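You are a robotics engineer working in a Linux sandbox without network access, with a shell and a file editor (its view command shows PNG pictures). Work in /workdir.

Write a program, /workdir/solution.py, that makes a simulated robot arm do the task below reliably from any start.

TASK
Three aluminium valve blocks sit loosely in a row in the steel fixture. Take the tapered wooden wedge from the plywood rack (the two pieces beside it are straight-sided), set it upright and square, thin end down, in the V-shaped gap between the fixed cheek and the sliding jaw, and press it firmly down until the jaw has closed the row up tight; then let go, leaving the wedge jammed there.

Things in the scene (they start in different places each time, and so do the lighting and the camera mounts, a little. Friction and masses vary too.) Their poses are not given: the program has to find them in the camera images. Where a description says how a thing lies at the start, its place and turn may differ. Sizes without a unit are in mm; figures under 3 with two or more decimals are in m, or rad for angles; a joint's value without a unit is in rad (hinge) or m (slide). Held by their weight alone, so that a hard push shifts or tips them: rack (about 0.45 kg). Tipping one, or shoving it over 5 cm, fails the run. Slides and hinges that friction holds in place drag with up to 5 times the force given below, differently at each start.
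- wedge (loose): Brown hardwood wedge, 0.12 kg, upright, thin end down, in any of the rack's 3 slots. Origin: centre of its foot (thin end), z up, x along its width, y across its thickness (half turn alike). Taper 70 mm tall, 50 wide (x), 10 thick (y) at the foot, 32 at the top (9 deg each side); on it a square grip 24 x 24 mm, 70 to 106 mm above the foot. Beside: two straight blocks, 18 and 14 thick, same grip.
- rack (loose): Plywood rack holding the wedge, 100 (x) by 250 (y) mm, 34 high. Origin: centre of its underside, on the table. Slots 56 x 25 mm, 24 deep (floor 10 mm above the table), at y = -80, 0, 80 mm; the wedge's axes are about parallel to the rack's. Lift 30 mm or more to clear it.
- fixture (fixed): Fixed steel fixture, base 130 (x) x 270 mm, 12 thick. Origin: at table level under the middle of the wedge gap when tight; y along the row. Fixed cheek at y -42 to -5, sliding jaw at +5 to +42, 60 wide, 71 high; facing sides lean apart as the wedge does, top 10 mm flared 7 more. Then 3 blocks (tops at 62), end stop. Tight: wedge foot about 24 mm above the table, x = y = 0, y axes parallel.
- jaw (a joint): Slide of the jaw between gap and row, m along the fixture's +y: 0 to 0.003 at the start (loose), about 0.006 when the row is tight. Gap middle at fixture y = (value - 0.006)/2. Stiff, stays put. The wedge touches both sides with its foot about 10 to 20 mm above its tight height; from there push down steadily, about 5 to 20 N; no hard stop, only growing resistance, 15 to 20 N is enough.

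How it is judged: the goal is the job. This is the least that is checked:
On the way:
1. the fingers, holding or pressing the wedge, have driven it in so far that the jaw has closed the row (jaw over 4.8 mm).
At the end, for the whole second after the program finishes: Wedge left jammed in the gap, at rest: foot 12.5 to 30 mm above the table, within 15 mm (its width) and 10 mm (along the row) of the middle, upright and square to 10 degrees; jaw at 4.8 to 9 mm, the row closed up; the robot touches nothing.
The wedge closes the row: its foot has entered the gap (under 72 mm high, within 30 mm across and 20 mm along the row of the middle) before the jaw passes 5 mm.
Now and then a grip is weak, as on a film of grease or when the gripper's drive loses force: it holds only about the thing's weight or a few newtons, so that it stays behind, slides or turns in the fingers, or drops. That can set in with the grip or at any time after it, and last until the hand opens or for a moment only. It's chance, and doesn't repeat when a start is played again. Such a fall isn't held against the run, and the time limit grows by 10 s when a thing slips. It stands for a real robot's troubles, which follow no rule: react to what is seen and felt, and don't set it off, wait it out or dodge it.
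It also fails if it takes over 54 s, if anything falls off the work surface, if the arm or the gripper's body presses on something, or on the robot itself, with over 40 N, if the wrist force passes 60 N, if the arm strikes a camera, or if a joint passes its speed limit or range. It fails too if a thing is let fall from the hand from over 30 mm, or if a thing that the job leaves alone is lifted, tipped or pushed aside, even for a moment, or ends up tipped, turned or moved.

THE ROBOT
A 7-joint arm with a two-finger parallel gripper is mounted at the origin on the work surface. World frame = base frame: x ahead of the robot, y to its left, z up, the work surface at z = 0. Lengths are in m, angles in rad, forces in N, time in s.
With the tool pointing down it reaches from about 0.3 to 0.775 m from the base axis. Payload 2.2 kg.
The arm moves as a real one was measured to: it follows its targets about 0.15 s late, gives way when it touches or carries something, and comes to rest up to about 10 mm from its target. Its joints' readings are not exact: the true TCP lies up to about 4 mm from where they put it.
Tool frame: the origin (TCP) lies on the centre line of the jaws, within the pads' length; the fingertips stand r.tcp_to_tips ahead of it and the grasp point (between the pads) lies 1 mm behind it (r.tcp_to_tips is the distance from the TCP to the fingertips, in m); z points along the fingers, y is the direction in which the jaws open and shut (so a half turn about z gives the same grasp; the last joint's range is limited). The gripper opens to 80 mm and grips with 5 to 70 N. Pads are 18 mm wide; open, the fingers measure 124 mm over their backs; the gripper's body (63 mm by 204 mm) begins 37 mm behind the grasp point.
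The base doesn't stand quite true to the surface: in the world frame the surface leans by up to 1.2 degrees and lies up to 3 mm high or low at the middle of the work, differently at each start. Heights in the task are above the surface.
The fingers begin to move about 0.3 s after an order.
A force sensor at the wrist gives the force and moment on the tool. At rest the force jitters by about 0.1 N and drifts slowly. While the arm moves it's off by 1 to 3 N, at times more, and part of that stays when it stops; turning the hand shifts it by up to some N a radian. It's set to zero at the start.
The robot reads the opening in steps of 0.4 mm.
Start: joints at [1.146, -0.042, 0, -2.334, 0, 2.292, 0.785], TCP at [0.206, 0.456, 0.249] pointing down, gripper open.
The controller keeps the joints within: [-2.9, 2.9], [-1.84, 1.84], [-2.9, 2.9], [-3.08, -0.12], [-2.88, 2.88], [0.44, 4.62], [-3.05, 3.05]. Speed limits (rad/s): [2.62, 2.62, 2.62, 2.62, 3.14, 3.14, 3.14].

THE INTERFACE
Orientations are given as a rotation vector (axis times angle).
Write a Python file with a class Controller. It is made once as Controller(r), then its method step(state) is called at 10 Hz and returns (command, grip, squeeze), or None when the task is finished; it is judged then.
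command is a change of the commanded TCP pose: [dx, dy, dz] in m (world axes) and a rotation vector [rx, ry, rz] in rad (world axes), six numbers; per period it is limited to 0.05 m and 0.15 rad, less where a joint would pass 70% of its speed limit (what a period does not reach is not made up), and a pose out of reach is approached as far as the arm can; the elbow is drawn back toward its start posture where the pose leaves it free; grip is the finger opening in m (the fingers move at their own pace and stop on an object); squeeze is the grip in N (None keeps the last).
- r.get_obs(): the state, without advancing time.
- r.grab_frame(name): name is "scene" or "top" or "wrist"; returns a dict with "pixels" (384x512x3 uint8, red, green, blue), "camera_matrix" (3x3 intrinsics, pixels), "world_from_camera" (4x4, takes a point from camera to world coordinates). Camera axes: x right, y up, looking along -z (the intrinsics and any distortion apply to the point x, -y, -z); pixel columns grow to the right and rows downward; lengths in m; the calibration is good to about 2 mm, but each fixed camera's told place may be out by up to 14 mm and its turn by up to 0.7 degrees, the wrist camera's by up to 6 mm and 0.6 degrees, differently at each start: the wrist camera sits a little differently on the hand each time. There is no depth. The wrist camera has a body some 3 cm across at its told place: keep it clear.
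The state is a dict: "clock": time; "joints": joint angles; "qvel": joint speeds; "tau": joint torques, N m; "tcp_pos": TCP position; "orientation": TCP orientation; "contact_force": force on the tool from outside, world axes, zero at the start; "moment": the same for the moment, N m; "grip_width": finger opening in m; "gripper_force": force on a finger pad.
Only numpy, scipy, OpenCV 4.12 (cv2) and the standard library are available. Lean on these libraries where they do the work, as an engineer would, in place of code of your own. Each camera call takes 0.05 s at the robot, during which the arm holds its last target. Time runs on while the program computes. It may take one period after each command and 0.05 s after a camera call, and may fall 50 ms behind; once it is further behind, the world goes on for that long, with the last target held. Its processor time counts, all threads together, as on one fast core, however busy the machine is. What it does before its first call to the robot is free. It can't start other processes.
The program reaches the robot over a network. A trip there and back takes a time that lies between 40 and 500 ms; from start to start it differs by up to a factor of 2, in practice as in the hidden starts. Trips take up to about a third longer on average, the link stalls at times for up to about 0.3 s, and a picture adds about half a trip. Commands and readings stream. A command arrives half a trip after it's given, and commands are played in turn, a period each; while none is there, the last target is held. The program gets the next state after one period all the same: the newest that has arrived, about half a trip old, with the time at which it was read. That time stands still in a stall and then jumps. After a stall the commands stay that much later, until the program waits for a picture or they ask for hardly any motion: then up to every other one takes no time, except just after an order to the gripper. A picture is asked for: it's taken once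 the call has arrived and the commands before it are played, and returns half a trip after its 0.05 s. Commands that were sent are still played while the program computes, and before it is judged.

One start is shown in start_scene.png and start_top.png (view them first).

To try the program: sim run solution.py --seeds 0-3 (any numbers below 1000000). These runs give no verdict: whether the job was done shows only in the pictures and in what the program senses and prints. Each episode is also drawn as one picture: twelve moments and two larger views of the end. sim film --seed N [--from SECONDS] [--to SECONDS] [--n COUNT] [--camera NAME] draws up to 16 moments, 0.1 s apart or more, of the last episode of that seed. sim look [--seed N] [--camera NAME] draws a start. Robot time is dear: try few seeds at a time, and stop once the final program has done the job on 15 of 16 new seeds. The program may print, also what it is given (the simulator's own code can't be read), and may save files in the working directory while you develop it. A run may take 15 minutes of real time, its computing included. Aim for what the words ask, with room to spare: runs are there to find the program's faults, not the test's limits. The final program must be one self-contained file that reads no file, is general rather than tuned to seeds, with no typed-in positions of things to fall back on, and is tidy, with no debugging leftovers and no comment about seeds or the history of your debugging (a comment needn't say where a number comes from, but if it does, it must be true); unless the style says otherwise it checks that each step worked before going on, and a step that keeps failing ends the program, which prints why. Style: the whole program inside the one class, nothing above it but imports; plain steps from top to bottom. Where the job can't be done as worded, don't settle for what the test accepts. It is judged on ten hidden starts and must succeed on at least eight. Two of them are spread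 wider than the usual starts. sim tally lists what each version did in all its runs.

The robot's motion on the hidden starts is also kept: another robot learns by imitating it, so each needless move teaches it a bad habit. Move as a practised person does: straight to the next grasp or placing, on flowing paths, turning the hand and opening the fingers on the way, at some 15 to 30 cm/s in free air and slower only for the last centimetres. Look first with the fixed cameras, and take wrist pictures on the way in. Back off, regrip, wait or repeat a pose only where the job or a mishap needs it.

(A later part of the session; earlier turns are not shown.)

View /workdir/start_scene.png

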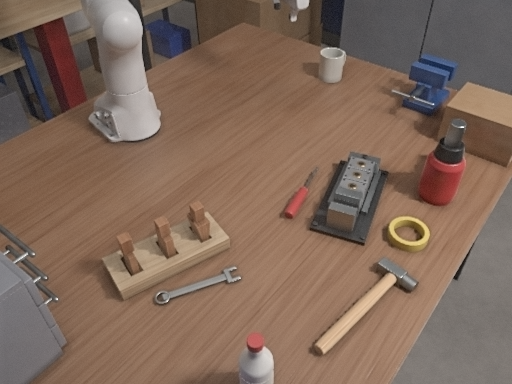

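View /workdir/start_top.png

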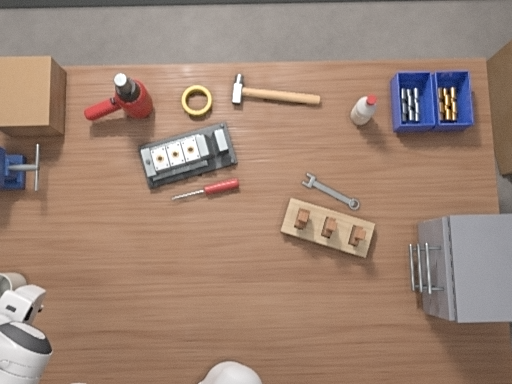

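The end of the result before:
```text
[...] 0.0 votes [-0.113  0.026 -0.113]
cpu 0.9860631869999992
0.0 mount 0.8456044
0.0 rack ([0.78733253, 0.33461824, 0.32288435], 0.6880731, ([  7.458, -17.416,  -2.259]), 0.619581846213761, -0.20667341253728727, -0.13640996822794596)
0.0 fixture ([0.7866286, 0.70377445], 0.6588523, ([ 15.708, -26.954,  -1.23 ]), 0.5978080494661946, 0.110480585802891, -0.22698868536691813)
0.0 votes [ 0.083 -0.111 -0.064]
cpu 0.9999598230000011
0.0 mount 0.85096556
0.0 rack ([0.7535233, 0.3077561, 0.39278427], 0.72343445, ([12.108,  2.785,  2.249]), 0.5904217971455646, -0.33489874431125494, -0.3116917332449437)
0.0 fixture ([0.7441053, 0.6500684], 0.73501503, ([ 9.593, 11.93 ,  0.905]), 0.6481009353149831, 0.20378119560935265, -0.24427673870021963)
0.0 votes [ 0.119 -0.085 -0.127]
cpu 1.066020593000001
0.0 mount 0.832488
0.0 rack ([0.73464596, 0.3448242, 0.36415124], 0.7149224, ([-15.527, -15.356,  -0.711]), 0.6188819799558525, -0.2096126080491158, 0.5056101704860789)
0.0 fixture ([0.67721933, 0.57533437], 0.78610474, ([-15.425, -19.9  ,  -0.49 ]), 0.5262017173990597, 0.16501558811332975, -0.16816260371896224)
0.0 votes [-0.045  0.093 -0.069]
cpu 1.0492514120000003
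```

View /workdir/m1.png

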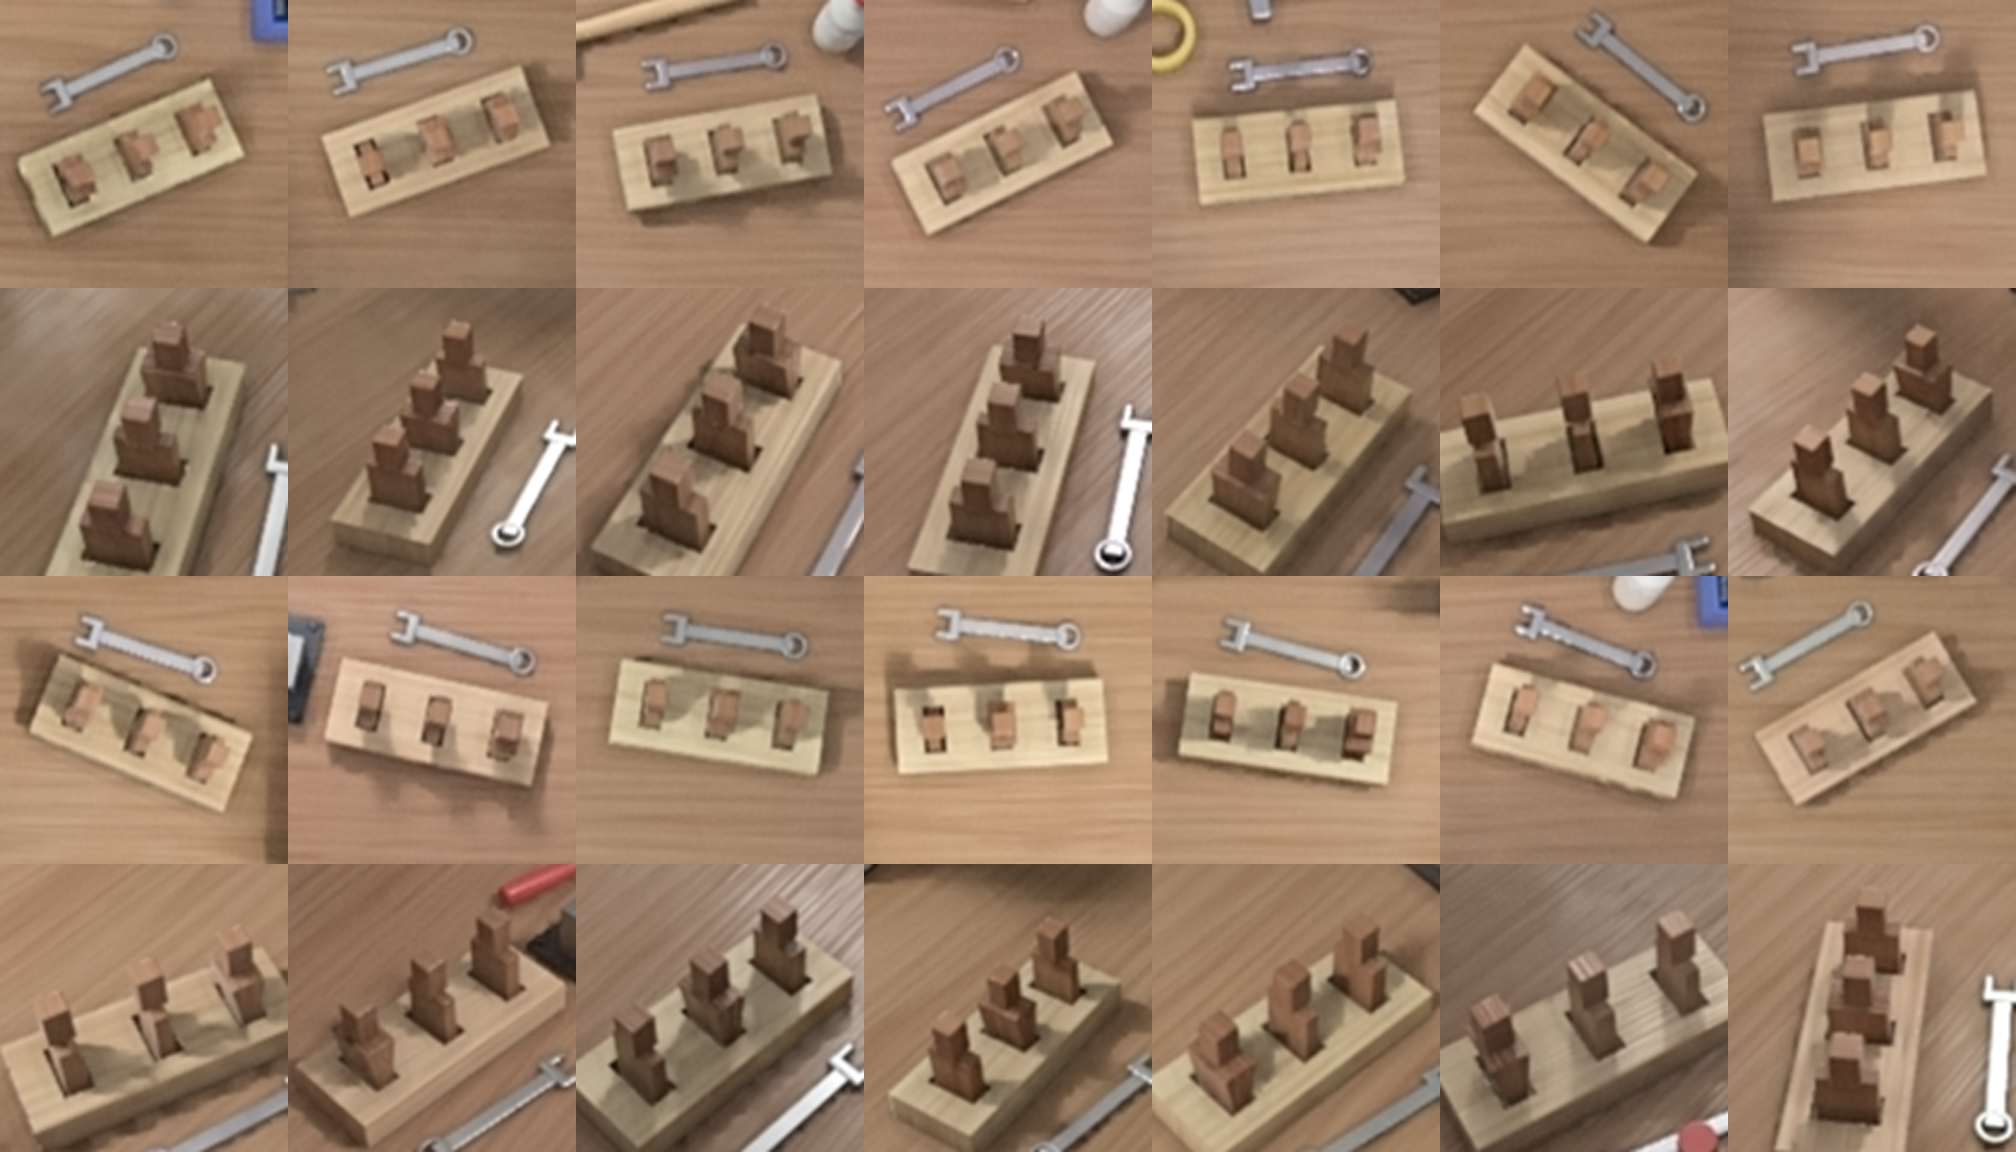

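```bash
cd /workdir; cat > go.sh <<'E'
cat solution.py devtail.txt $2 > dev.py; sim run dev.py --seeds $1
E
cat > show.py <<'E'
import pickle,sys,cv2,numpy as np
rows=[]
for k in sys.argv[1:]:
    log,frames,draws=pickle.load(open(f'data/r_{k}.pkl','rb'))
    ims=[]
    for i in range(4,len(frames)+1):
        im=cv2.resize(frames[i-1][1]['pixels'][...,::-1],None,fx=1.3,fy=1.3,interpolation=cv2.INTER_CUBIC)
        ds=[d for d in draws if d[0]==i]
        if len(ds)>6: ds=ds[:1]
        for n,d in enumerate(ds[:3]):
            for uv in d[2]:
                for u in uv: cv2.circle(im,tuple(((u+.5)*1.3-.5).round().astype(int)),0,[(0,255,0),(255,255,0),(0,0,255)][n%3],-1)
        ims.append(im)
    while len(ims)%3: ims.append(ims[0]*0)
    rows+=[np.hstack(ims[i:i+3]) for i in range(0,len(ims),3)]
cv2.imwrite('m1.png',np.vstack(rows))
E
bash go.sh 0-1
```

```text
seed 0: ran (16.94 s, 0.41 s of it while the program computed)
  peaks (forces smoothed over 0.04 s; joint_speed as a share of its limit): {'wrist_N': 31.46, 'joint_speed': 0.41}
  printed:
    0.0 mount 0.84548116
    0.0 rack ([0.7294314, 0.35746765, 0.29343557], 0.692773, ([-12.284,   6.577,   2.18 ]), 0.3886414458721579, -0.16211251360154463, 0.347345158655349)
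    0.0 fixture ([0.78369665, 0.6874728], 0.768889, ([-18.637,  18.129,   1.676]), 0.4773933695671221, 0.18426333640293568, -0.3417889244580267)
    0.0 votes [-0.082 -0.014 -0.083]
    4.8 look (([-5.002,  2.787,  1.083, -0.911, 11.408, -9.724]), ([-4.031,  3.634,  0.871, -1.299, 12.934, -7.355]))
    4.8 wrist votes (([-0.119,  0.052, -0.143]), 0.7418045, ([ 0.392, -0.167,  0.003]))
    7.3 grasped (0.023814000000000002, ([ 2.732, -0.511,  2.49 ]))
    10.2 look (([ 0.179, -5.055, -0.575,  2.573, -1.43 , 18.501]), ([ 1.551, -6.475, -0.487,  2.18 , -2.298, 14.528]))
    10.2 held (0.7715947, ([[ 1.   ,  0.001, -0.001, -0.004],        [-0.001,  1.   , -0.002, -0.   ],        [ 0.001,  0.002,  1.   , -0.005],        [ 0.   ,  0.   ,  0.   ,  1.   ]]))
    10.2 fixture (0.67344844, ([[ 0.944,  0.331,  0.003,  0.481],        [-0.331,  0.944,  0.012,  0.171],        [ 0.002, -0.012,  1.   ,  0.003],        [ 0.   ,  0.   ,  0.   ,  1.   ]]))
    11.3 press (50.0, ([-1.455, -6.858, 66.043]), ([-0.758, -0.752, -0.169]))
    11.4 press (47.0, ([-1.789, -5.69 , 59.03 ]), ([ 0.477, -1.336, -1.827]))
    11.5 press (44.0, ([-1.841, -4.618, 54.301]), ([ 0.128, -0.455, -1.179]))
    11.6 press (40.99999999999999, ([-1.594, -3.414, 51.25 ]), ([-0.089, -0.576, -0.356]))
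    11.7 press (37.99999999999999, ([-1.28 , -2.453, 49.346]), ([ 0.226, -0.566,  0.043]))
    11.8 press (34.99999999999999, ([-1.187, -2.222, 47.218]), ([ 0.11 , -0.68 , -0.167]))
    11.9 press (31.999999999999986, ([-1.03 , -2.316, 44.738]), ([ 0.75 , -0.483,  0.401]))
    12.0 press (28.99999999999999, ([-0.917, -2.429, 41.067]), ([ 0.325, -0.797, -0.615]))
    12.1 press (25.99999999999999, ([-0.76 , -2.148, 38.247]), ([ 0.138, -1.019,  2.398]))
    12.2 press (22.99999999999999, ([-0.419, -1.968, 36.906]), ([-0.177, -0.711,  2.614]))
    12.3 press (19.99999999999999, ([ 0.013, -1.717, 35.148]), ([-0.096,  0.012,  3.114]))
    12.4 press (16.99999999999999, ([ 0.317, -1.38 , 32.991]), ([-0.081,  0.456,  3.176]))
    12.5 press (13.999999999999991, ([ 0.498, -1.097, 31.186]), ([0.028, 0.797, 3.781]))
    12.6 press (10.999999999999993, ([ 0.837, -0.464, 27.362]), ([-1.282, -2.53 , 10.315]))
    12.7 press (8.68935562384172, ([ 1.198, -0.691, 26.962]), ([-2.667, -0.956,  9.114]))
    12.8 press (6.228581612640546, ([ 1.255, -0.774, 26.911]), ([-3.38 , -1.266, 11.797]))
    12.9 press (4.103199425788477, ([ 1.323, -0.824, 26.854]), ([-4.671, -1.496, 15.332]))
    13.0 press (2.419743194587488, ([ 1.395, -0.894, 26.8  ]), ([-5.519, -2.061, 17.897]))
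    13.1 press (1.0568973973970643, ([ 1.516, -0.96 , 26.699]), ([-6.521, -1.918, 21.053]))
    13.2 press (0.08854959216992306, ([ 1.66 , -1.026, 26.579]), ([-7.188, -2.39 , 22.567]))
    13.3 press (-0.6905406225692831, ([ 1.825, -1.07 , 26.472]), ([-7.838, -2.932, 25.746]))
    14.0 open (([ 1.065, -3.959, 16.679]), ([ 1.181, -2.855, -0.012]), 0.033642000000000005)
    14.1 open (([ 2.02 , -2.981, 13.97 ]), ([ 0.876, -2.612, -0.161]), 0.045360000000000004)
    15.5 look (([  9.701,   0.689,  -2.173, -12.171, -34.966,   1.04 ]), ([  9.226,   0.195,  -2.545, -13.288, -32.859,   0.55 ]))
    15.5 end (0.7264593, 0.69283783, ([[ 1.   , -0.008, -0.027,  0.004],        [ 0.008,  1.   , -0.021,  0.   ],        [ 0.028,  0.021,  0.999,  0.023],        [ 0.   ,  0.   ,  0.   ,  1.   ]]))
    key 8828
seed 1: ran (18.56 s, 0.56 s of it while the program computed)
  peaks (forces smoothed over 0.04 s; joint_speed as a share of its limit): {'wrist_N': 26.0, 'joint_speed': 0.25}
  printed:
    0.0 mount 0.8806042
    0.0 rack ([0.77199495, 0.40346465, 0.49697247], 0.72296596, ([ 20.432, -23.48 ,  -0.618]), 0.5664158318298467, -0.333584378774738, 0.41401814883354077)
    0.0 fixture ([0.7713229, 0.68772405], 0.74229234, ([ 19.232, -22.549,  -1.171]), 0.5690488881150229, 0.2387542173793845, 0.3161867056275442)
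    0.0 votes [-0.077 -0.114  0.112]
    5.2 look (([ -3.106,   0.351,  -0.549, -26.636, -10.478, -11.399]), ([ -1.303,   1.395,  -0.73 , -19.576, -11.721, -10.093]))
    5.2 wrist votes (([-0.137, -0.152,  0.105]), 0.72735906, ([ 0.566, -0.344,  0.001]))
    8.5 grasped (0.023814000000000002, ([ 1.447, -1.195, -0.539]))
    11.8 look (([-3.098, -3.054, -2.021,  2.985, -8.969, 18.817]), ([ -1.422,  -5.037,  -1.824,   1.239, -10.783,  15.298]))
    11.8 held (0.72978914, ([[ 1.   ,  0.   , -0.008, -0.001],        [-0.   ,  1.   , -0.005,  0.   ],        [ 0.008,  0.005,  1.   , -0.002],        [ 0.   ,  0.   ,  0.   ,  1.   ]]))
    11.8 fixture (0.70696235, ([[ 0.951, -0.309,  0.016,  0.571],        [ 0.309,  0.951, -0.004,  0.232],        [-0.014,  0.009,  1.   , -0.001],        [ 0.   ,  0.   ,  0.   ,  1.   ]]))
    12.9 press (50.0, ([-5.872, -6.871, 64.094]), ([0.995, 0.033, 1.258]))
    13.0 press (47.0, ([-5.63 , -5.924, 57.903]), ([-0.711,  0.472,  0.558]))
    13.1 press (44.0, ([-4.804, -5.108, 53.523]), ([0.311, 0.934, 0.782]))
    13.2 press (40.99999999999999, ([-3.867, -4.394, 50.482]), ([ 0.59 , -0.002,  0.484]))
    13.3 press (37.99999999999999, ([-3.426, -4.015, 47.863]), ([0.4  , 0.599, 0.107]))
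    13.4 press (34.99999999999999, ([-3.355, -3.915, 44.945]), ([-0.407,  0.436,  0.517]))
    13.5 press (31.999999999999986, ([-3.277, -3.472, 42.197]), ([-0.358,  0.089,  1.984]))
    13.6 press (28.99999999999999, ([-2.912, -3.401, 40.889]), ([-0.589, -0.235,  3.197]))
    13.7 press (25.99999999999999, ([-2.76 , -3.298, 40.035]), ([-0.431,  0.211,  3.498]))
    13.8 press (22.99999999999999, ([-2.5  , -3.001, 37.812]), ([0.308, 0.182, 3.383]))
    13.9 press (19.99999999999999, ([-2.332, -2.528, 34.639]), ([-0.503,  1.003,  3.996]))
    14.0 press (16.99999999999999, ([-2.224, -2.024, 31.268]), ([-0.304,  0.945,  3.91 ]))
    14.1 press (13.999999999999991, ([-2.139, -1.605, 28.522]), ([-0.209,  1.267,  4.321]))
    14.2 press (10.999999999999993, ([-2.031, -1.279, 25.988]), ([-0.829,  0.455,  7.436]))
    14.3 press (8.329513349130726, ([-1.827, -1.346, 25.409]), ([-1.605,  0.528,  8.052]))
    14.4 press (5.736043661033981, ([-1.8  , -1.411, 24.907]), ([-1.568,  0.555,  9.989]))
    14.5 press (3.3846947959226115, ([-1.571, -1.47 , 24.09 ]), ([-2.143,  0.185, 12.461]))
    14.6 press (1.3423712905262262, ([-1.449, -1.531, 23.586]), ([-2.645, -0.651, 15.63 ]))
    14.7 press (-0.30392475464836216, ([-1.467, -1.511, 23.487]), ([-3.248, -0.655, 17.275]))
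    14.8 press (-1.7446037876999487, ([-1.48 , -1.538, 23.38 ]), ([-3.851, -0.859, 19.979]))
    14.9 press (-2.8472308669205995, ([-1.492, -1.529, 23.314]), ([-4.14 , -1.319, 21.251]))
    15.0 press (-3.790856563898888, ([-1.504, -1.523, 23.275]), ([-4.503, -1.39 , 22.306]))
    15.1 press (-4.602608832666621, ([-1.504, -1.523, 23.207]), ([-4.843, -1.432, 24.115]))
    15.8 open (([-1.657, -5.749, 16.708]), ([-0.769, -1.087, -0.005]), 0.039312)
    17.2 look (([  8.804,   1.848,  -2.028,  -8.096, -15.692,  -2.211]), ([  8.517,   1.515,  -2.21 ,  -9.167, -14.259,  -2.539]))
    17.2 end (0.6957267, 0.7762079, ([[ 1.   , -0.016, -0.001,  0.   ],        [ 0.016,  1.   ,  0.02 , -0.001],        [ 0.001, -0.02 ,  1.   ,  0.023],        [ 0.   ,  0.   ,  0.   ,  1.   ]]))
    key 8724
seed 0 drawn, picture: /workdir/pics/film_18_0.png
seed 1 drawn, picture: /workdir/pics/film_18_1.png
2 run
```

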